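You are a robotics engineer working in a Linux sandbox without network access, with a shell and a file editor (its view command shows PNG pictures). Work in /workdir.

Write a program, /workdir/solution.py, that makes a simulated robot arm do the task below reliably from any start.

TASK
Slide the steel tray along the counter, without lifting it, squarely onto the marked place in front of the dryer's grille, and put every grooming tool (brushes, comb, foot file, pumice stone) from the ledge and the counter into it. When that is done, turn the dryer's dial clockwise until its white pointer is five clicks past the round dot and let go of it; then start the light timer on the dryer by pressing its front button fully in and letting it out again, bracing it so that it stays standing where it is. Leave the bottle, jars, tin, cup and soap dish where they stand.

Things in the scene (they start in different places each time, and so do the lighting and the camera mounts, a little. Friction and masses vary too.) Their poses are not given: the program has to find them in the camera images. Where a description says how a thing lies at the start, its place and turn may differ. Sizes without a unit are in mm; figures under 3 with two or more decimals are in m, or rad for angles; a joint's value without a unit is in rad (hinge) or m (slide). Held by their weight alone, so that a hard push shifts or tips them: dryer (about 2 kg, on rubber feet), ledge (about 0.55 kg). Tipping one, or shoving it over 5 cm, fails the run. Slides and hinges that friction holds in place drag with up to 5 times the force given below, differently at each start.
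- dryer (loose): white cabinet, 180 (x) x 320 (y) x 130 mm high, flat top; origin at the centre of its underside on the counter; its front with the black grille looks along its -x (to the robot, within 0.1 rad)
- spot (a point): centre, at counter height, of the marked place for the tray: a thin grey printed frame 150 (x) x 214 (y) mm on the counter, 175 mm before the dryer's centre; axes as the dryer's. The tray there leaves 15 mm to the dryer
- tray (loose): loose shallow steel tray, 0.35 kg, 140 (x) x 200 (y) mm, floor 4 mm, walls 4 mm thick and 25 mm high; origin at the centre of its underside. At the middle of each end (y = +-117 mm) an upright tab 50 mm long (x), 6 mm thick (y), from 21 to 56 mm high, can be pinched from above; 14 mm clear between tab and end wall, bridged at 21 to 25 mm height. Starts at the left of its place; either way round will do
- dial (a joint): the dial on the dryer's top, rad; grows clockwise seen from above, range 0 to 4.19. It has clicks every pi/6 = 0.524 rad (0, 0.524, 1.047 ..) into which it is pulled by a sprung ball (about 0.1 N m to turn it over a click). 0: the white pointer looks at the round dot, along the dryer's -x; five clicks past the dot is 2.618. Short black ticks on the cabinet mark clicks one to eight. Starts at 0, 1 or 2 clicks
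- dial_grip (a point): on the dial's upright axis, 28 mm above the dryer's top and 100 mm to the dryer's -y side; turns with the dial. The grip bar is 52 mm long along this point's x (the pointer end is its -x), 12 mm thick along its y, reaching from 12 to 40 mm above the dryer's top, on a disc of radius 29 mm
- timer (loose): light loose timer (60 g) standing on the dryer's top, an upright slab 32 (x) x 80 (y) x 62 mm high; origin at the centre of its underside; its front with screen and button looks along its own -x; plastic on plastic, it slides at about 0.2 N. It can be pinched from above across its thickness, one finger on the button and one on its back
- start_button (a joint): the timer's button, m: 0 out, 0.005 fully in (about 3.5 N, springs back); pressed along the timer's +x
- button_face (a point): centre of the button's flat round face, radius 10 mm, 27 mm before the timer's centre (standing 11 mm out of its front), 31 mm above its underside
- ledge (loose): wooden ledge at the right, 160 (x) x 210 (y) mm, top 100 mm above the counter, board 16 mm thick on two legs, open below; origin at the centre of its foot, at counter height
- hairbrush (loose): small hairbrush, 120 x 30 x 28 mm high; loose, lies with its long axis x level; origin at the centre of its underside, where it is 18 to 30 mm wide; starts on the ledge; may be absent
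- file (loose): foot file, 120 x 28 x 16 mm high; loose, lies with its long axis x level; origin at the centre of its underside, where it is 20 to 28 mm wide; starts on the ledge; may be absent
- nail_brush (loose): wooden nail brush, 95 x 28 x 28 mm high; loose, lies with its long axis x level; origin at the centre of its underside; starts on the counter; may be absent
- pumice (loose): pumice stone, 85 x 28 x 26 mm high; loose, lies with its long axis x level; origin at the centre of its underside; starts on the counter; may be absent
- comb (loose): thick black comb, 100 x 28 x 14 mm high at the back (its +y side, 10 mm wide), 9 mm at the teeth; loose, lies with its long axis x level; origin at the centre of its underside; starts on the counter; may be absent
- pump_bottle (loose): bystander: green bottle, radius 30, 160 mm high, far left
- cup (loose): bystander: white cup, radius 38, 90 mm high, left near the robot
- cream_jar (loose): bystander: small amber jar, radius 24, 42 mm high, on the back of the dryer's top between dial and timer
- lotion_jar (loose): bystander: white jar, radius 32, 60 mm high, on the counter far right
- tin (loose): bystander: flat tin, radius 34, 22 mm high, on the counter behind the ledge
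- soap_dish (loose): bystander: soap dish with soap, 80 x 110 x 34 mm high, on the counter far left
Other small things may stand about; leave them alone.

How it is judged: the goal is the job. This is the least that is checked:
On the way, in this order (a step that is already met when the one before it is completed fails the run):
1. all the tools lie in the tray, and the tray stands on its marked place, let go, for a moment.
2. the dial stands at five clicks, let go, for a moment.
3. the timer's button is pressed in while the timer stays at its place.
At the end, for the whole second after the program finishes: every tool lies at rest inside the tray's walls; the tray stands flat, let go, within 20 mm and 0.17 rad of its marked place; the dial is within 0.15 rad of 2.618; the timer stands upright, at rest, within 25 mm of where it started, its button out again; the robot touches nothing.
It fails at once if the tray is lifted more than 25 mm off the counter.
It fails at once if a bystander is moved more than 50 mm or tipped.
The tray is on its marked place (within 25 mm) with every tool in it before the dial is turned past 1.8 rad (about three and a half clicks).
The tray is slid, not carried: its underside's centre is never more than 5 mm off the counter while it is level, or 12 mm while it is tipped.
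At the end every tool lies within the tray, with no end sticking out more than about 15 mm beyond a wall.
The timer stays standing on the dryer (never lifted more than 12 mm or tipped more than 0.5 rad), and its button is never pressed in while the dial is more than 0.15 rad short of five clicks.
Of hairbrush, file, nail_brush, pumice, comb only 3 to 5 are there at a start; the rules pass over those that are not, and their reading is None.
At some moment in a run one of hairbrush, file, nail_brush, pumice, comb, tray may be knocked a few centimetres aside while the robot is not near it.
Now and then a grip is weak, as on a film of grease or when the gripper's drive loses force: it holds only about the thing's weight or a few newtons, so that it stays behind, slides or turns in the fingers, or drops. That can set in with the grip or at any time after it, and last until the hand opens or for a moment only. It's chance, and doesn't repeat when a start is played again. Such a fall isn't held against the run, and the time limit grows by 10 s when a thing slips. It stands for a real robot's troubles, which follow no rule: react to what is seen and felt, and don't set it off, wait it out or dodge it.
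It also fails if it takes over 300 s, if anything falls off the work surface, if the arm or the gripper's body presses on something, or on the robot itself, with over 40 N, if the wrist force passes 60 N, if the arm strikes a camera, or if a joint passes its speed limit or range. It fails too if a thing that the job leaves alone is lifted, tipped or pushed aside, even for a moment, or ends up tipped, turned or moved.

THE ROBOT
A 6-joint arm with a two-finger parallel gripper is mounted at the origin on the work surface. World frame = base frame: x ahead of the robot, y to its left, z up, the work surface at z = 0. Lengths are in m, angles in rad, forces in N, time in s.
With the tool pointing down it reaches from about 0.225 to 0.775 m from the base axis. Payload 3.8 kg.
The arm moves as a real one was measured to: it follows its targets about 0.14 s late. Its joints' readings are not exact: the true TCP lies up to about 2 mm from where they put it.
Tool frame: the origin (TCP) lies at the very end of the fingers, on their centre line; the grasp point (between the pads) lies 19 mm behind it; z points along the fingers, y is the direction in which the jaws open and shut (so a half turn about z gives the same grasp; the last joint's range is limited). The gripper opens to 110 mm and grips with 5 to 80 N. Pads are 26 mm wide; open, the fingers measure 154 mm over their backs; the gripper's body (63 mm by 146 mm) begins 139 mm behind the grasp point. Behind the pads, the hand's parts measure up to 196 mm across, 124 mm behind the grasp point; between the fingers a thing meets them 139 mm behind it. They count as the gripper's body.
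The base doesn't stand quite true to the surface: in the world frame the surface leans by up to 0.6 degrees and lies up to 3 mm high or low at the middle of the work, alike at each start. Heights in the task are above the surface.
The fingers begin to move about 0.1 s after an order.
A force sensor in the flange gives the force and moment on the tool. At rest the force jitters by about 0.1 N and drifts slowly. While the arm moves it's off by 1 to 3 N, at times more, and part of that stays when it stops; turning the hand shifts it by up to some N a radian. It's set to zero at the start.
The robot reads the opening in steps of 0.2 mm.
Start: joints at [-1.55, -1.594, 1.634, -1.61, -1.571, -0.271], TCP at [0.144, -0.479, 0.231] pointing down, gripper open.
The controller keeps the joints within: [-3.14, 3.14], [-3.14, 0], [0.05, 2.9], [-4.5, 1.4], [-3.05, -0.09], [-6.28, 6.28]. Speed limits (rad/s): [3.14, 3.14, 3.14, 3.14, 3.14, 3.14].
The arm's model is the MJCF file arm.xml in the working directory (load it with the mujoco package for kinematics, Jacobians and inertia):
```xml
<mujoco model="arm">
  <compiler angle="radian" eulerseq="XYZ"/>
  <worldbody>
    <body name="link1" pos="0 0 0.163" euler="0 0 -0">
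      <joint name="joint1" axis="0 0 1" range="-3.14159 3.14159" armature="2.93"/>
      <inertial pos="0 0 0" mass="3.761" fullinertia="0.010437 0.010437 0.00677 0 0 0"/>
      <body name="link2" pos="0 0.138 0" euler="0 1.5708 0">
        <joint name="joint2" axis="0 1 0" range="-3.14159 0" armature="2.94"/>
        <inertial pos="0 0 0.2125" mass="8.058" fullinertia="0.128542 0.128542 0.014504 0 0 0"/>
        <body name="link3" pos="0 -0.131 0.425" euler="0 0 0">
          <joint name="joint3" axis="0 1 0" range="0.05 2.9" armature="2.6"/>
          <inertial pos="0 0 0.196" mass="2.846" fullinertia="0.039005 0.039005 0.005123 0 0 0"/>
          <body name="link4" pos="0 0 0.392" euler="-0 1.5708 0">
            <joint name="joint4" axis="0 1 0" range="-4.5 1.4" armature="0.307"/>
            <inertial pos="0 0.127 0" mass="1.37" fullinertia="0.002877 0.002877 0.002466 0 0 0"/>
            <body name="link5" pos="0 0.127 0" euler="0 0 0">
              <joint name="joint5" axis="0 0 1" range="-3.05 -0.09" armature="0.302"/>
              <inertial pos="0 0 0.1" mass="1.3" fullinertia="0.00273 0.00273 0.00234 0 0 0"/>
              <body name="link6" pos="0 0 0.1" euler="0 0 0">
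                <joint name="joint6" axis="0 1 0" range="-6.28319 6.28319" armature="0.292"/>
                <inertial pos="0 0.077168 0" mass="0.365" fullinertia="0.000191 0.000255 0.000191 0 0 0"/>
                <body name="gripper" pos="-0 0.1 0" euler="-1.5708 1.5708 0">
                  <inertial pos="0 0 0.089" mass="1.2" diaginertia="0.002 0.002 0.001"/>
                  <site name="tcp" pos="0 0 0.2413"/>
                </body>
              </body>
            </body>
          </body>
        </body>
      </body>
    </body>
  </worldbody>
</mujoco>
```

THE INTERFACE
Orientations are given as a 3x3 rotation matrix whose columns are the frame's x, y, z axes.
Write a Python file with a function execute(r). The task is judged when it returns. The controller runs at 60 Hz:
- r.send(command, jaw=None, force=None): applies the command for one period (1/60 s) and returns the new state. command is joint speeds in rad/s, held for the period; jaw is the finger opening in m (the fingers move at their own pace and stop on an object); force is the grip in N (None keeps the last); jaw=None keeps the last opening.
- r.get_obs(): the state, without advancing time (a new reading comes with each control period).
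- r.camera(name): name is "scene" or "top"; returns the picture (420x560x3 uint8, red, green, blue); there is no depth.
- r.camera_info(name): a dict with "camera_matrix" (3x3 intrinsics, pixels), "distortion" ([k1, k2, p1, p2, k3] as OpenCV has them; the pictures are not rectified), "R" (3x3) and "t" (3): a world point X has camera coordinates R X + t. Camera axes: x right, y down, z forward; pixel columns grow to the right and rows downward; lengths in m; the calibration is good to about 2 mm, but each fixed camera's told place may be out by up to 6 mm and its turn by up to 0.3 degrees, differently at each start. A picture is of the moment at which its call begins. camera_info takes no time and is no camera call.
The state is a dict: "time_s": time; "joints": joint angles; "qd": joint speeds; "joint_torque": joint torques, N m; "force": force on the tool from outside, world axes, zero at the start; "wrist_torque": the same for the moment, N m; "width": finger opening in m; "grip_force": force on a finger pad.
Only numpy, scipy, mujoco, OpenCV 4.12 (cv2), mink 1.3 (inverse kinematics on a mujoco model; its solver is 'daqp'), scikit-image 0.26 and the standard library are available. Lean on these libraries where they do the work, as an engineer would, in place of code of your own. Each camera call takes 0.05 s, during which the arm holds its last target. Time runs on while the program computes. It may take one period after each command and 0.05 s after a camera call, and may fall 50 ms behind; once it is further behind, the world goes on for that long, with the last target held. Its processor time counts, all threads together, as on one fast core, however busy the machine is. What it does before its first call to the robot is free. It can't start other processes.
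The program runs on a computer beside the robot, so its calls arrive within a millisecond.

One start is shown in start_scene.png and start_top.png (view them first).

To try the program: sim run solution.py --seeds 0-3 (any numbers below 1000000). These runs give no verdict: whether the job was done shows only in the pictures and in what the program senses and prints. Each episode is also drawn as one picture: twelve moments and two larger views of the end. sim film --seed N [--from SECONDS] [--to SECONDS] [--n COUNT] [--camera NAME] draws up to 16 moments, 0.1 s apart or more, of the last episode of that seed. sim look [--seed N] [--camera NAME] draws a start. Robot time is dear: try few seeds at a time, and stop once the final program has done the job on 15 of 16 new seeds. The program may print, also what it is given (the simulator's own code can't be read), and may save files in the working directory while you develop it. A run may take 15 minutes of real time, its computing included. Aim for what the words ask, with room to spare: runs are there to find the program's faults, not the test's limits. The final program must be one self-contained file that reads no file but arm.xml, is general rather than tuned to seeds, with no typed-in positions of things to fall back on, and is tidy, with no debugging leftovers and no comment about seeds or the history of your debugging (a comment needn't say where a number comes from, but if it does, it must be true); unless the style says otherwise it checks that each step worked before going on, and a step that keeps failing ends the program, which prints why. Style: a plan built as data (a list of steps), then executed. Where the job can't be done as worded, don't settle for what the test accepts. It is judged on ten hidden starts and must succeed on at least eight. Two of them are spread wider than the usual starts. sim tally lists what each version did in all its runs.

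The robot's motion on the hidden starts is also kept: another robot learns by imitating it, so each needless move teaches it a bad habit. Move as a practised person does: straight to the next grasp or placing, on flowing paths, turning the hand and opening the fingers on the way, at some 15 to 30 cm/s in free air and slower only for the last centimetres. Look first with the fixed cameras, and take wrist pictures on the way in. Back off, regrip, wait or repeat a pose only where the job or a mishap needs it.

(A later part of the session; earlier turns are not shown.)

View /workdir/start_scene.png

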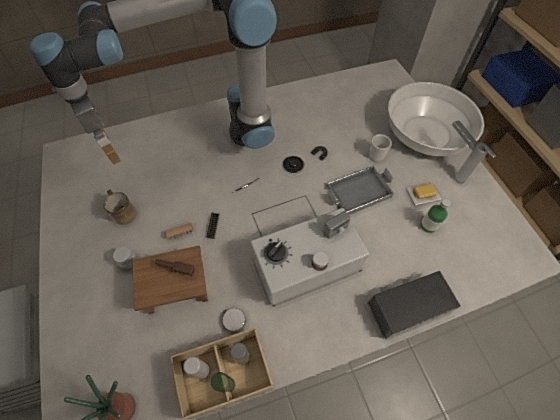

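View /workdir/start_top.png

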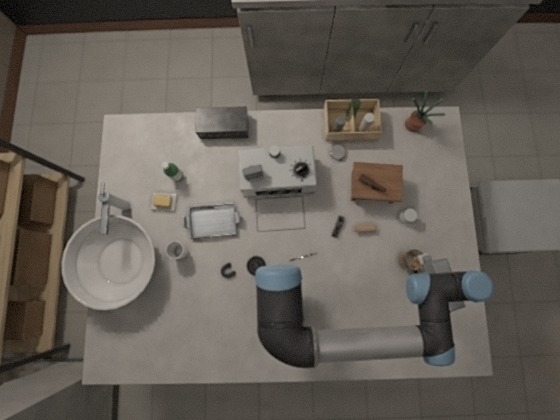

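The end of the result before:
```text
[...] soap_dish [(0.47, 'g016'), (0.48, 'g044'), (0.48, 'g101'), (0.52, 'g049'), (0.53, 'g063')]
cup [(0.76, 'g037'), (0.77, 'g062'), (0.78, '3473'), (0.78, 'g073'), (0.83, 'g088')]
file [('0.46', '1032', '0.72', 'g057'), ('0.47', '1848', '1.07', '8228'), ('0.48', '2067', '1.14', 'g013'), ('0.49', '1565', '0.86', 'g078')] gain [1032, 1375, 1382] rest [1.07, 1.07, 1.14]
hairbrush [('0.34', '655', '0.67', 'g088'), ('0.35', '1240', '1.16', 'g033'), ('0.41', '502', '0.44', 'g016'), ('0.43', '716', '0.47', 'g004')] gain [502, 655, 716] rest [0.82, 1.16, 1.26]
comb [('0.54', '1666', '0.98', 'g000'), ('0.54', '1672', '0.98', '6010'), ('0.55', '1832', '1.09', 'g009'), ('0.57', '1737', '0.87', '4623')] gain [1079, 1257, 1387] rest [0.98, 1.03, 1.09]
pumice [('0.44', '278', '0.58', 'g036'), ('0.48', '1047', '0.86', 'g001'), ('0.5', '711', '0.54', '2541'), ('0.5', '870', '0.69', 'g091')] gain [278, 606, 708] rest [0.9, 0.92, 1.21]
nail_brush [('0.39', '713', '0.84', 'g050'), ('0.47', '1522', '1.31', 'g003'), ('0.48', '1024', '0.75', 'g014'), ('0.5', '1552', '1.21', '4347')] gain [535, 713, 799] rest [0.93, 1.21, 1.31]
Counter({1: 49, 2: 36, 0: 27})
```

```bash
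cd /workdir && wc -l solution.py && awk 'length>100{print FILENAME": "FNR}' solution.py; grep -n ' $' solution.py | head; sed -n 1,620p solution.py
```

```bash
cd /workdir && sed -n 620,1200p solution.py
```

```bash
cd /workdir && sed -n 1200,1900p solution.py
```

```text
1890 solution.py
solution.py: 1406
"""Slide the tray to the dryer, fill it with the grooming tools, set the dial and start the timer.

Every thing is found by fitting a drawing of it to the pictures of the two fixed cameras, which are
first trued against each other and against the robot's fingers. The job is then laid out as a list
of steps (make_plan) and run (execute). Each step checks its result and is tried again if it failed.

Poses are in the counter's frame: the base frame, levelled to the counter. A thing's pose is
(x, y, yaw); the hand's is (x, y, z, yaw, pitch, roll), fingers down at zero pitch and roll.
"""
from collections import Counter
from copy import copy
from dataclasses import dataclass, replace
from itertools import product
from typing import Callable

import cv2
import mink
import mujoco
import numpy as np
from scipy.ndimage import gaussian_filter1d
from scipy.optimize import least_squares, minimize
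from scipy.spatial.transform import Rotation

cv2.setNumThreads(1)

# ---------------------------------------------------------------------------------- cell and job

DT = 1 / 60
# The counter in the base frame, measured by touch: z = height + slope_x * x + slope_y * y.
COUNTER_HEIGHT, COUNTER_SLOPE_X, COUNTER_SLOPE_Y = -0.0037, 0.005, -0.002
LEVEL_R = Rotation.from_rotvec([COUNTER_SLOPE_Y, -COUNTER_SLOPE_X, 0]).as_matrix()
LEVEL_T = np.array([0, 0, COUNTER_HEIGHT])
REACH = 0.77
WORK_AREA = (0.26, 0.78, -0.7, 0.7)  # x from, x to, y from, y to
CAMERA_BLUR = {"scene": 0.55, "top": 1.0}  # pixels

DRYER_TOP, LEDGE_TOP, TRAY_FLOOR = 0.130, 0.100, 0.004
DECKS = {DRYER_TOP: "dryer", LEDGE_TOP: "ledge", TRAY_FLOOR: "tray"}
SPOT_ON_DRYER, DIAL_ON_DRYER = np.array([-0.175, 0, 0]), np.array([-0.022, -0.100, DRYER_TOP])
TRAY_INSIDE = np.array([0.066, 0.096])  # half sizes
TAB_Y, TAB_THICKNESS = 0.117, 0.006
CLICK, TARGET_CLICKS, DIAL_BAR = np.pi / 6, 5, 0.012
TIMER_FREE, TIMER_PRESSED = 0.043, 0.038  # across timer and button, with the button out and in

# A finger's thickness at several heights above its tip (the last is its mount), and half its width.
FINGER_HEIGHTS = np.array([0, 0.020, 0.038, 0.085, 0.122, 0.147])
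FINGER_THICKNESS = np.array([0.003, 0.013, 0.022, 0.036, 0.039, 0.043])
FINGER_HALF_WIDTH = 0.013

CRUISE, CREEP, SLIDE_SPEED, ACCELERATION = 0.29, 0.045, 0.16, 0.9
TURN_RADIUS = 0.17  # a turn of the hand counts as travel on this radius
BUMP_FORCE, TOUCH_FORCE, SLIDE_DRAG = 14.0, 7.0, 6.0
TOOL_GRIP, TRAY_GRIP, DIAL_GRIP, BUTTON_GRIP, LIGHT_GRIP = 25.0, 40.0, 20.0, 12.0, 6.0
SLIDE_MARGIN = 0.012  # between the sliding tray and what must stay put
TRIES = 5


class StepFailed(Exception):
    """A step did not have the effect it should have had; first_do lists steps to be redone."""

    def __init__(self, reason, first_do=()):
        super().__init__(reason)
        self.first_do = list(first_do)


# ---------------------------------------------------------------------------------------- shapes

def rot(angle):
    c, s = np.cos(angle), np.sin(angle)
    return np.array([[c, -s, 0], [s, c, 0], [0, 0, 1]])


def wrap(angle, period=2 * np.pi):
    return (angle + period / 2) % period - period / 2


def prism(outline, z0, z1):
    """An upright convex prism from its anticlockwise outline and two heights, all given in mm."""
    return np.array(outline, float) / 1000, z0 / 1000, z1 / 1000


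def box(x0, x1, y0, y1, z0, z1):
    return prism([(x0, y0), (x1, y0), (x1, y1), (x0, y1)], z0, z1)


def drum(radius, z0, z1):
    angles = np.arange(12) * np.pi / 6
    return prism(1.02 * radius * np.c_[np.cos(angles), np.sin(angles)], z0, z1)


class Shape:
    """A solid made of prisms, with what is needed to draw it.

    period: the turn after which it looks the same; outlined: the parts whose tops it is searched
    by; deck: the part on which other things stand.
    """

    def __init__(self, *parts, period=np.pi, outlined=None, deck=-1):
        self.parts, self.period = parts, period
        self.outlined = [parts[i] for i in outlined] if outlined else parts
        corners, self.spans, self.faces, normals, self.tops = [], [], [], [], []
        for outline, z0, z1 in parts:
            n, first = len(outline), len(corners)
            corners += [(*xy, z) for z in (z0, z1) for xy in outline]
            self.spans.append(slice(first, first + 2 * n))
            for i in range(n):
                j = (i + 1) % n
                self.faces.append(first + np.array([i, j, j + n, i + n]))
                normals.append((outline[j, 1] - outline[i, 1], outline[i, 0] - outline[j, 0], 0))
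            self.tops.append(len(self.faces))
            self.faces.append(first + n + np.arange(n))
            normals.append((0, 0, 1))
        self.corners, self.normals = np.array(corners), np.array(normals)
        self.anchors = self.corners[[face[0] for face in self.faces]]
        self.part_of = np.searchsorted(self.tops, np.arange(len(self.faces)))
        self.deck = self.corners[self.faces[self.tops[deck]]]
        self.low = np.array([self.corners[span].min(0) for span in self.spans])
        self.high = np.array([self.corners[span].max(0) for span in self.spans])
        self.half, self.height = np.abs(self.corners[:, :2]).max(0), self.corners[:, 2].max()
        self.radius = np.linalg.norm(self.corners[:, :2], axis=1).max()

    def shown(self, eye):
        """The faces turned to an eye, in the order in which to paint them."""
        beyond = self.low[:, None] >= self.high[None] - 1e-6
        covers = (beyond & (eye > self.low)[:, None]) | (
            beyond.transpose(1, 0, 2) & (eye < self.high)[:, None])
        covers = covers.any(-1).astype(int)
        depth = (covers - covers.T).sum(1)
        faces = np.flatnonzero(((eye - self.anchors) * self.normals).sum(1) > 0)
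        return faces[np.argsort(depth[self.part_of[faces]], kind="stable")]


TRAY_WALLS = (box(-70, -66, -100, 100, 0, 25), box(66, 70, -100, 100, 0, 25),
              box(-66, 66, -100, -96, 0, 25), box(-66, 66, 96, 100, 0, 25))
# The four lines of the printed frame.
FRAME = [np.array(list(product(xs, ys, [0]))) / 1000 for side in (-1, 1) for xs, ys in
         (((73.5 * side, 76.5 * side), (-108.5, 108.5)), ((-75, 75), (105.5 * side, 108.5 * side)))]
SHAPES = {
    "dryer": Shape(box(-90, 90, -160, 160, 0, 130)),
    "dial": Shape(drum(36, 0, 0.5), drum(29, 0.5, 12), box(-26, 26, -6, 6, 12, 40),
                  box(-26, 0, -3, 3, 40, 40.5), period=2 * np.pi, outlined=[1]),
    "timer": Shape(box(-27, -16, -9, 9, 22, 40), box(-16, 16, -40, 40, 0, 62),
                   period=2 * np.pi, outlined=[1]),
    "ledge": Shape(box(-75, 75, -93, -77, 0, 84), box(-75, 75, 77, 93, 0, 84),
                   box(-80, 80, -105, 105, 84, 100), outlined=[2]),
    "tray": Shape(box(-66, 66, -96, 96, 0, 4), *TRAY_WALLS,
                  box(-25, 25, -114, -100, 21, 25), box(-25, 25, 100, 114, 21, 25),
                  box(-25, 25, -120, -114, 21, 56), box(-25, 25, 114, 120, 21, 56),
                  outlined=[1, 2, 3, 4, 5, 6], deck=0),
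    "tray_walls": Shape(*TRAY_WALLS),
    "hairbrush": Shape(box(-60, 0, -9, 9, 12, 25), box(0, 60, -15, 15, 0, 27), period=2 * np.pi),
    "file": Shape(box(-60, 0, -10, 10, 0, 16), box(0, 60, -14, 14, 0, 16), period=2 * np.pi),
    "comb": Shape(box(-50, 50, -14, 14, 0, 12)),
    "nail_brush": Shape(box(-47.5, 47.5, -14, 14, 0, 28)),
    "pumice": Shape(prism([(-42.5, -8), (-36, -14), (36, -14), (42.5, -8), (42.5, 8), (36, 14),
                           (-36, 14), (-42.5, 8)], 0, 23)),
    "cream_jar": Shape(drum(24, 0, 42), period=0),
    "lotion_jar": Shape(drum(32, 0, 60), period=0),
    "cup": Shape(drum(38, 0, 90), period=0),
    "pump_bottle": Shape(drum(30, 0, 115), drum(16, 115, 160), period=0, outlined=[0]),
    "soap_dish": Shape(box(-40, 40, -55, 55, 0, 14), box(-22, 22, -35, 35, 14, 34), outlined=[1]),
}
TOOLS = ("file", "hairbrush", "comb", "pumice", "nail_brush")  # in the order they are taken
BYSTANDERS = ("cream_jar", "lotion_jar", "cup", "pump_bottle", "soap_dish")
# Where a fit starts from, for things whose rough pose can be off or the wrong way round.
STARTS = {
    "file": [(0, 0, 0), (0, 0, np.pi)],
    "hairbrush": list(product((-0.005, 0.005), (-0.012, -0.006, 0, 0.006, 0.012),
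                              np.add.outer((0, np.pi), (-0.2, -0.07, 0.07, 0.2)).ravel())),
    "tray": list(product((-0.01, -0.005, 0, 0.005, 0.01), (-0.005, 0, 0.005), (0,))),
    "pumice": list(product((-0.005, 0.005), (-0.008, 0, 0.008), (-0.1, 0.1))),
}
LENGTHWISE = [(0, 0, 0), (-0.008, 0, 0), (0.008, 0, 0)]
# Where along their length the tools with a handle may be pinched, the best place first.
PINCH_AT = {"hairbrush": (0.012, 0.025, 0.04, -0.015, -0.035),
            "file": (0.008, 0.025, 0.04, -0.015, -0.035)}
# Room to leave round a thing beyond its shape, for the error in where it was seen.
DOUBT = {"lotion_jar": 0.007, "cup": 0.008, "pump_bottle": 0.01, "soap_dish": 0.006,
         "cream_jar": 0.002, "ledge": 0.002, "dryer": 0.002, "timer": 0.002}


@dataclass
class Thing:
    name: str
    pose: np.ndarray  # x, y, yaw
    z: float = 0.0  # height of its underside

    @property
    def shape(self):
        return SHAPES[self.name]

    @property
    def origin(self):
        return np.array([*self.pose[:2], self.z])

    def to_world(self, points):
        return np.asarray(points) @ rot(self.pose[2]).T + self.origin

    def to_local(self, points):
        return (np.asarray(points) - self.origin) @ rot(self.pose[2])

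    def hulls(self):
        corners = self.to_world(self.shape.corners)
        return [corners[span] for span in self.shape.spans]

    def outside(self, points):
        """How far points lie outside the rectangle that bounds the thing, seen from above."""
        return (np.abs(self.to_local(points)[..., :2]) - self.shape.half).max(-1)

    def distance(self, points):
        """The signed distance of points from the thing."""
        local, low, high = self.to_local(points)[..., None, :], self.shape.low, self.shape.high
        gaps = np.maximum(low - local, local - high)
        if not self.shape.period:
            radial = np.hypot(local[..., 0], local[..., 1]) - high[:, 0]
            gaps = np.stack([radial, gaps[..., 2]], -1)
        return (np.linalg.norm(np.maximum(gaps, 0), axis=-1) + np.minimum(gaps.max(-1), 0)).min(-1)

    def offset_from(self, other):
        """(distance, angle) between this pose and another's, either way round."""
        return (np.linalg.norm(self.pose[:2] - other.pose[:2]),
                abs(wrap(self.pose[2] - other.pose[2], np.pi)))


# --------------------------------------------------------------------------------------- cameras

class Camera:
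    """A fixed camera, with a correction (turn, shift) to its told mounting."""

    def __init__(self, info, blur):
        self.focal = info["camera_matrix"][0, 0]
        self.matrix, self.distortion = info["camera_matrix"], np.asarray(info["distortion"], float)
        self.told_R = info["R"] @ LEVEL_R
        self.told_eye = LEVEL_R.T @ (-info["R"].T @ info["t"] - LEVEL_T)
        self.blur = blur
        self.correct(np.zeros(6))

    def correct(self, correction):
        self.R = Rotation.from_rotvec(correction[:3]).as_matrix() @ self.told_R
        self.eye = self.told_eye + correction[3:]

    def project(self, points):
        p = (points - self.eye) @ self.R.T
        xy = p[..., :2] / np.maximum(p[..., 2:], 0.05)
        r2 = np.minimum((xy * xy).sum(-1, keepdims=True), 2.0)
        k1, k2, _, _, k3 = self.distortion
        return xy * (1 + r2 * (k1 + r2 * (k2 + r2 * k3))) * self.focal + self.matrix[:2, 2]

    def mask(self, hulls):
        """The pixels covered by the convex hulls of some sets of points."""
        mask = np.zeros((420, 560), np.uint8)
        for hull in hulls:
            fill_hull(mask, self.project(hull), 1)
        return mask


def fill_hull(image, pixels, value):
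    hull = cv2.convexHull(np.round(pixels * 16).astype(np.int32))
    cv2.fillConvexPoly(image, hull, value, shift=4)


def grow(mask, pixels):
    return cv2.dilate(mask, cv2.getStructuringElement(cv2.MORPH_ELLIPSE, (2 * pixels + 1,) * 2))


def sample(image, pixels):
    pixels = pixels.astype(np.float32)
    return cv2.remap(image, pixels[..., 0], pixels[..., 1], cv2.INTER_LINEAR,
                     borderMode=cv2.BORDER_REPLICATE)


def warmth(rgb):
    return (rgb[..., 0] - rgb[..., 2]) / (rgb[..., 0] + rgb[..., 2] + 0.05)


def grid(area, step, z):
    x, y = np.meshgrid(np.arange(*area[:2], step), np.arange(*area[2:], step))
    return np.dstack([x, y, np.full_like(x, z)])


class View:
    """One picture, scaled so that the counter is white, and the part of it that the arm hides."""

    def __init__(self, camera, picture, arm_hulls):
        self.camera = camera
        self.arm = camera.mask(arm_hulls)
        pixels = camera.project(grid(WORK_AREA, 0.025, 0))
        counter = sample(picture, pixels)[sample(self.arm, pixels) == 0]
        self.rgb = picture.astype(np.float32) / np.median(counter, axis=0).astype(np.float32)
        light = np.log(cv2.cvtColor(self.rgb, cv2.COLOR_RGB2GRAY) + 0.08)
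        self.detail = cv2.GaussianBlur(light, (0, 0), 0.7) - cv2.GaussianBlur(light, (0, 0), 2.5)

    def hidden(self, things):
        return grow(self.camera.mask([h for thing in things for h in thing.hulls()]), 1) | self.arm


def likeness(thing, before, now):
    """How well a thing's picture matches an earlier one from the same camera, up to 1.

    0 if it matches better at another place; None if the arm hides too much of it.
    """
    outline, reach = grow(now.camera.mask(thing.hulls()), 2), 20
    used = outline > grow(before.arm | now.arm, 2)
    if used.sum() <= 0.45 * outline.sum():
        return None
    x, y, w, h = cv2.boundingRect(outline)
    window = np.s_[y:y + h, x:x + w]
    around = np.pad(now.detail, reach, mode="reflect")[y:y + h + 2 * reach, x:x + w + 2 * reach]
    match = cv2.matchTemplate(around, before.detail[window], cv2.TM_CCORR_NORMED,
                              mask=used[window].astype(np.uint8))
    in_place = match[reach - 1:reach + 2, reach - 1:reach + 2].max()
    return 0.0 if match.max() > max(in_place, 0.5) + 0.03 else in_place


# ------------------------------------------------------------------------------- finding a thing

def ramp(value, low, high):
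    return np.clip((value - low) / (high - low), 0, 1)


def colour_cue(name, rgb):
    """How much each pixel has the colour of a thing's top, from 0 to 1."""
    light, warm = rgb.mean(-1), warmth(rgb)
    if name in ("dial", "comb"):
        return ramp(light, 0.85 if name == "dial" else 0.6, 0.35) * ramp(warm, 0.25, 0.15)
    if name in ("ledge", "nail_brush"):
        return ramp(warm, 0.06, 0.16)
    if name == "soap_dish":
        return ramp(warm, 0.15, 0.3) * ramp(rgb[..., 1] / (rgb[..., 0] + 0.01), 0.7, 0.8)
    if name == "hairbrush":
        return ramp(light, 0.7, 0.35) * ramp(warm, 0.04, 0.1)
    if name == "timer":
        return ramp(light, 0.95, 0.75) * ramp(warm, 0.02, -0.02)
    if name == "pumice":
        return ramp(light, 0.95, 0.65) * ramp(warm, 0.12, 0.07)
    if name == "file":
        return ramp(warm, 0.18, 0.06)
    if name == "pump_bottle":
        return ramp(rgb[..., 1] / (rgb[..., 0] + 0.01), 1.1, 1.4)
    return np.zeros_like(light)


SEARCH_STEP = 0.004


def make_templates(shape):
    """Per yaw, a template of the outline's edge directions and of inside against surroundings."""
    half, fine = int(shape.radius / SEARCH_STEP) + 5, 4
    size, templates = 2 * half + 1, []
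    turns = int(np.clip(shape.radius * shape.period / 0.007, 1, 60))
    for yaw in np.arange(turns) * shape.period / turns:
        inside = np.zeros((size * fine,) * 2, np.uint8)
        for outline, _, _ in shape.outlined:
            pixels = outline @ rot(yaw)[:2, :2].T / SEARCH_STEP
            fill_hull(inside, (pixels + half + 0.5) * fine - 0.5, 1)
        ring = grow(inside, 3 * fine) - inside
        inside, ring = (cv2.resize(m.astype(np.float32), (size, size), interpolation=cv2.INTER_AREA)
                        for m in (inside, ring))
        edges = edge_directions(inside[..., None], np.inf)
        edges /= np.linalg.norm(edges, axis=-1).sum()
        templates.append((yaw, np.dstack([edges, inside / inside.sum() - ring / ring.sum()])))
    return templates


def edge_directions(image, saturation):
    """Edges as (cos, sin) of twice their angle, so that light-dark and dark-light look alike."""
    gx, gy = (cv2.Sobel(image, cv2.CV_32F, *d, scale=1 / 8).reshape(image.shape)
              for d in ((1, 0), (0, 1)))
    edges = np.dstack([(gx * gx - gy * gy).mean(-1), 2 * (gx * gy).mean(-1)])
    strength = np.sqrt(np.linalg.norm(edges, axis=-1, keepdims=True)) + 1e-6
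    return edges / strength / (1 + strength / saturation)


TEMPLATES = {name: make_templates(shape) for name, shape in SHAPES.items()
             if name not in ("dryer", "tray_walls")}


def candidates(name, views, area, z, others=(), count=1, allowed=None, apart=0.016):
    """The likeliest rough poses of a thing whose origin lies within an area, best first."""
    shape, templates, saturation = SHAPES[name], TEMPLATES[name], 0.04
    pad = (len(templates[0][1]) // 2) * SEARCH_STEP
    points = grid(np.add(area, [-pad, pad, -pad, pad]), SEARCH_STEP, z + shape.outlined[-1][2])
    features, seen = 0, 0
    for view in views:
        pixels = view.camera.project(points)
        rgb = sample(view.rgb, pixels)
        visible = 1 - sample(view.hidden(others).astype(np.float32), pixels)[..., None]
        features += visible * np.dstack([edge_directions(rgb, saturation) / saturation,
                                         colour_cue(name, rgb)])
        seen += visible
    features = (features / np.maximum(seen, 1)).astype(np.float32)
    scores = np.array([cv2.matchTemplate(features, t, cv2.TM_CCORR) for _, t in templates])
    margin = len(templates[0][1]) // 2
    points = points[margin:-margin, margin:-margin]
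    best, found = scores.max(0), []
    if allowed:
        best[~allowed(points)] = -1
    for _ in range(count):
        at = np.unravel_index(best.argmax(), best.shape)
        yaw = templates[scores[:, at[0], at[1]].argmax()][0]
        found.append((best[at], Thing(name, np.r_[points[at][:2], yaw], z)))
        best[np.linalg.norm(points - points[at], axis=-1) < apart] = -1
    return found


def cast(points, light, z):
    """Where a light throws the shadows of points on the level plane at height z."""
    return points + (points - light) * (points[..., 2:] - z) / (light[..., 2:] - points[..., 2:])


class Patch:
    """The pixels round a thing in one view, and how well a drawing of the thing explains them.

    Each face, the shadow and the ground get the colour that suits the picture best, though sides
    and shadows are drawn towards a darker shade of their tops and of the ground.
    """
    FINE, MARGIN = 4, 6
    # BEYOND: the counter beyond a support's edge; MARKED: print on it, or the support's shadow.
    GROUND, BEYOND, SHADOW, MARKED, SHADED_TOP, FIRST_FACE = range(6)
    SHADE, SHADE_WEIGHT = 0.75, 2.0
    # From red, green, blue to lightness and two tints, each in units of its usual misfit.
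    WHITEN = np.array([[1, 1, 1], [3, 0, -3], [-1, 2, -1]]).T / 3 / 0.05

    def __init__(self, view, thing, light, others, support, spot):
        self.camera, self.light = view.camera, light
        body = view.camera.mask(thing.hulls())
        region = grow(body, self.MARGIN)
        x, y, w, h = cv2.boundingRect(region)
        window = np.s_[y:y + h, x:x + w]
        if thing.name == "tray":
            body = view.camera.mask(replace(thing, name="tray_walls").hulls())
        body, hidden = body[window], view.hidden(others)[window]
        self.corner, self.size = np.array([x, y]), body.shape
        self.visible = (body > hidden).sum() / max(body.sum(), 1)
        self.used = region[window] > hidden
        self.rgb = view.rgb[window][self.used] @ self.WHITEN
        self.weight = np.ones(len(self.rgb))
        self.slopes = np.argwhere(self.used) / self.size - 0.5
        self.cells = np.arange(body.size).reshape(self.size)
        self.cells = self.cells.repeat(self.FINE, axis=0).repeat(self.FINE, axis=1)
        self.ground, self.beyond, self.overcast = np.zeros((3, *self.cells.shape), np.uint8)
        if support:
            self.beyond[:] = self.BEYOND
            self.shade(self.beyond, support, 0.0, self.MARKED)
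            fill_hull(self.beyond, self.fine(support.to_world(support.shape.deck)), 0)
        elif spot:
            for strip in FRAME:
                fill_hull(self.beyond, self.fine(spot.to_world(strip)), self.MARKED)
        self.counter = self.BEYOND if support else self.GROUND
        top = thing.z + thing.shape.height
        for other in others:
            if other.z + other.shape.height > thing.z + 0.005:
                self.shade(self.ground, other, thing.z)
            if len(thing.shape.parts) == 1 and other.z + other.shape.height > top + 0.02:
                self.shade(self.overcast, other, top)

    def fine(self, points):
        return (self.camera.project(points) - self.corner + 0.5) * self.FINE - 0.5

    def shade(self, labels, thing, z, label=SHADOW):
        corners = np.maximum(thing.to_world(thing.shape.corners), [-9, -9, z])
        shadow = self.fine(cast(corners, self.light, z))
        for span in thing.shape.spans:
            fill_hull(labels, shadow[span], label)

    def misfit(self, thing):
        """The picture less the drawing, and the strain in the ties between the drawing's colours.

        With None for the thing, the bare ground is drawn.
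        """
        labels, shown = self.ground.copy(), []
        if thing:
            self.shade(labels, thing, thing.z)
        np.copyto(labels, self.beyond, where=self.beyond > 0)
        if thing:
            shape = thing.shape
            pixels = np.round(self.fine(thing.to_world(shape.corners)) * 16).astype(np.int32)
            shown = shape.shown(thing.to_local(self.camera.eye))
            for label, face in enumerate(shown, self.FIRST_FACE):
                cv2.fillConvexPoly(labels, pixels[shape.faces[face]], label, shift=4)
            label_of = np.zeros(len(shape.faces), int)
            label_of[shown] = np.arange(len(shown)) + self.FIRST_FACE
            tops = label_of[shape.tops]
            labels[(labels == tops[0]) & (self.overcast > 0)] = self.SHADED_TOP
        n = len(shown) + self.FIRST_FACE
        cover = np.bincount((self.cells * n + labels).ravel(), minlength=self.used.size * n)
        cover = cover.reshape(*self.size, n).astype(np.float32) / self.FINE ** 2
        cover = cv2.GaussianBlur(cover, (5, 5), self.camera.blur)[self.used]
        basis = np.hstack([cover, cover[:, :self.SHADED_TOP].sum(1, keepdims=True) * self.slopes])
        ties = np.zeros((n + 2, n + 2))
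        ties[self.SHADOW, [self.SHADOW, self.GROUND]] = 1, -self.SHADE
        ties[self.MARKED, [self.MARKED, self.counter]] = 1, -self.SHADE
        if thing:
            ties[self.SHADED_TOP, [self.SHADED_TOP, tops[0]]] = 1, -self.SHADE ** 1.5
            sides = shown[shape.normals[shown, 2] == 0]
            ties[label_of[sides], label_of[sides]] = 1
            ties[label_of[sides], tops[shape.part_of[sides]]] = -self.SHADE
        ties *= self.SHADE_WEIGHT
        weighted = basis.T * self.weight
        colours = np.linalg.solve(weighted @ basis + ties.T @ ties + 1e-3 * np.eye(n + 2),
                                  weighted @ self.rgb)
        if thing:
            self.top_colours = colours[tops] @ np.linalg.inv(self.WHITEN)
            self.lightness = colours[tops[0], 0] / max(colours[self.GROUND, 0], 1.0)
        return self.rgb - basis @ colours, ties @ colours


@dataclass
class Fit:
    thing: Thing
    gain: float  # how much better the picture is explained with the thing than without
    share: float  # that gain as a share of all there was to explain
    colours: np.ndarray  # of the top of each part
    visible: float  # the share of the thing that its best view shows
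    rest: float  # the loss per pixel that is left
    lightness: float  # of the top against the ground, in the view that has the least sheen


def fit(thing, views, light, others, support, spot, rounds, starts):
    """Refine a thing's pose by Gauss-Newton steps on a Cauchy loss; None if no view shows it.

    starts: shifts and turns, in the thing's own frame; the descent begins at the best two.
    """
    patches = [Patch(view, thing, light, others, support, spot) for view in views]
    if max(patch.visible for patch in patches) < 0.3:
        return None
    patches = [patch for patch in patches if patch.visible > 0.12]
    steps = np.diag([0.0015, 0.0015, 0.002 / thing.shape.radius])[:3 if thing.shape.period else 2]

    def judge(pose):
        """The loss, and the misfit of each patch's pixels."""
        drawn = None if pose is None else replace(thing, pose=pose)
        misfits, strains = zip(*(patch.misfit(drawn) for patch in patches))
        loss = np.log1p((np.vstack(misfits) ** 2).sum(1)).sum()
        return loss + 0.3 * (np.vstack(strains) ** 2).sum(), misfits

    def reweigh(misfits):
        for patch, misfit in zip(patches, misfits):
            patch.weight = 1 / (1 + (misfit ** 2).sum(1) / 4)

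    def descend(pose, misfits):
        for turn in range(rounds + 1):
            reweigh(misfits)
            loss, misfits = judge(pose)
            if turn == rounds:
                break
            root = np.sqrt(np.concatenate([patch.weight for patch in patches]))[:, None]
            here, sign = root * np.vstack(misfits), (-1) ** turn
            slopes = np.array([(root * np.vstack(judge(pose + sign * step)[1]) - here).ravel()
                               for step in steps])
            move = -sign * np.linalg.lstsq(slopes.T, here.ravel(), rcond=None)[0]
            move = move @ steps / max(1, np.abs(move).max() / 2)
            trials = [(*judge(pose + k * move), pose + k * move) for k in (1, 2.5)]
            loss, misfits, pose = min(trials + [(loss, misfits, pose)], key=lambda trial: trial[0])
        colours = np.average([p.top_colours for p in patches], 0, [p.visible ** 2 for p in patches])
        return Fit(replace(thing, pose=pose), bare - loss, 1 - loss / bare, colours,
                   max(patch.visible for patch in patches), loss / len(np.vstack(misfits)),
                   min(patch.lightness for patch in patches if patch.visible >= 0.3))

    poses = thing.pose + np.array(starts) @ rot(thing.pose[2]).T
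    trials = sorted([(*judge(pose), pose) for pose in poses], key=lambda trial: trial[0])
    reweigh(judge(None)[1])
    bare = judge(None)[0]
    return max((descend(pose, misfits) for _, misfits, pose in trials[:2]), key=lambda f: f.gain)


def best_of(score, options, steps, tries=70):
    """The option with the highest score, polished; score takes many options at once."""
    start = options[score(options).argmax()]
    simplex = start + np.vstack([0 * start, np.diag(steps)])
    return minimize(lambda x: -score(x[None])[0], start, method="Nelder-Mead",
                    options=dict(initial_simplex=simplex, maxfev=tries)).x


def rectangle(half_x, half_y, count):
    """Points round a level rectangle, and the outward direction at each."""
    along = np.linspace(-0.95, 0.95, count)[:, None]
    outward = np.repeat([[1, 0, 0], [0, 1, 0], [-1, 0, 0], [0, -1, 0]], count, axis=0)
    points = outward + np.tile(along, (4, 1)) * (outward @ rot(np.pi / 2))
    return points * [half_x, half_y, 0], outward


def find_light(views, things):
    """The place of the main light: the one that explains the shadows of boxes and drums."""
    rims, outward = [], []
    for thing in things:
        points, normals = rectangle(*thing.shape.half, 12 if thing.shape.period else 6)
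        if not thing.shape.period:
            normals = points / np.linalg.norm(points, axis=1, keepdims=True)
            points = normals * thing.shape.half[0]
        rims.append(thing.to_world(points + [0, 0, thing.shape.outlined[-1][2]]))
        outward.append(normals @ rot(thing.pose[2]).T)
    rims, outward = np.vstack(rims), np.vstack(outward)
    pictures = [cv2.morphologyEx(cv2.blur(view.rgb.mean(-1), (3, 3)), cv2.MORPH_CLOSE,
                                 np.ones((5, 5), np.uint8)) for view in views]  # without thin lines
    for view, picture in zip(views, pictures):
        picture[view.hidden(things) > 0] = np.nan

    def lights(options):
        run, height = options[:, :2], np.clip(options[:, 2:], 0.9, 2.5)
        return np.c_[rims[:, :2].mean(0) - run * height, height]

    def contrast(options, steps=(0.003, 0.007)):
        edges, total = cast(rims, lights(options)[:, None], 0.0), 0
        for (view, picture), step in product(zip(views, pictures), steps):
            lit, shaded = (sample(picture, view.camera.project(edges + side * step * outward))
                           for side in (1, -1))
            total += np.nansum(np.clip(lit - shaded, -0.2, 0.2), axis=1)
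        return total

    runs = np.arange(-1, 1.01, 0.07)
    rough = np.array(list(product(runs, runs, [1.5])))
    rough = rough[np.argsort(contrast(rough, [0.007]))[-6:]]
    near = np.array(list(product((-0.025, 0, 0.025), (-0.025, 0, 0.025), (-0.3, 0, 0.3))))
    best = best_of(contrast, (rough[:, None] + near).reshape(-1, 3), [0.02, 0.02, 0.15])
    return lights(best[None])[0]


def fit_marked_place(view, dial, yaws, others):
    """The pose of the printed frame: the one, in keeping with the dial's place, that puts it on
```

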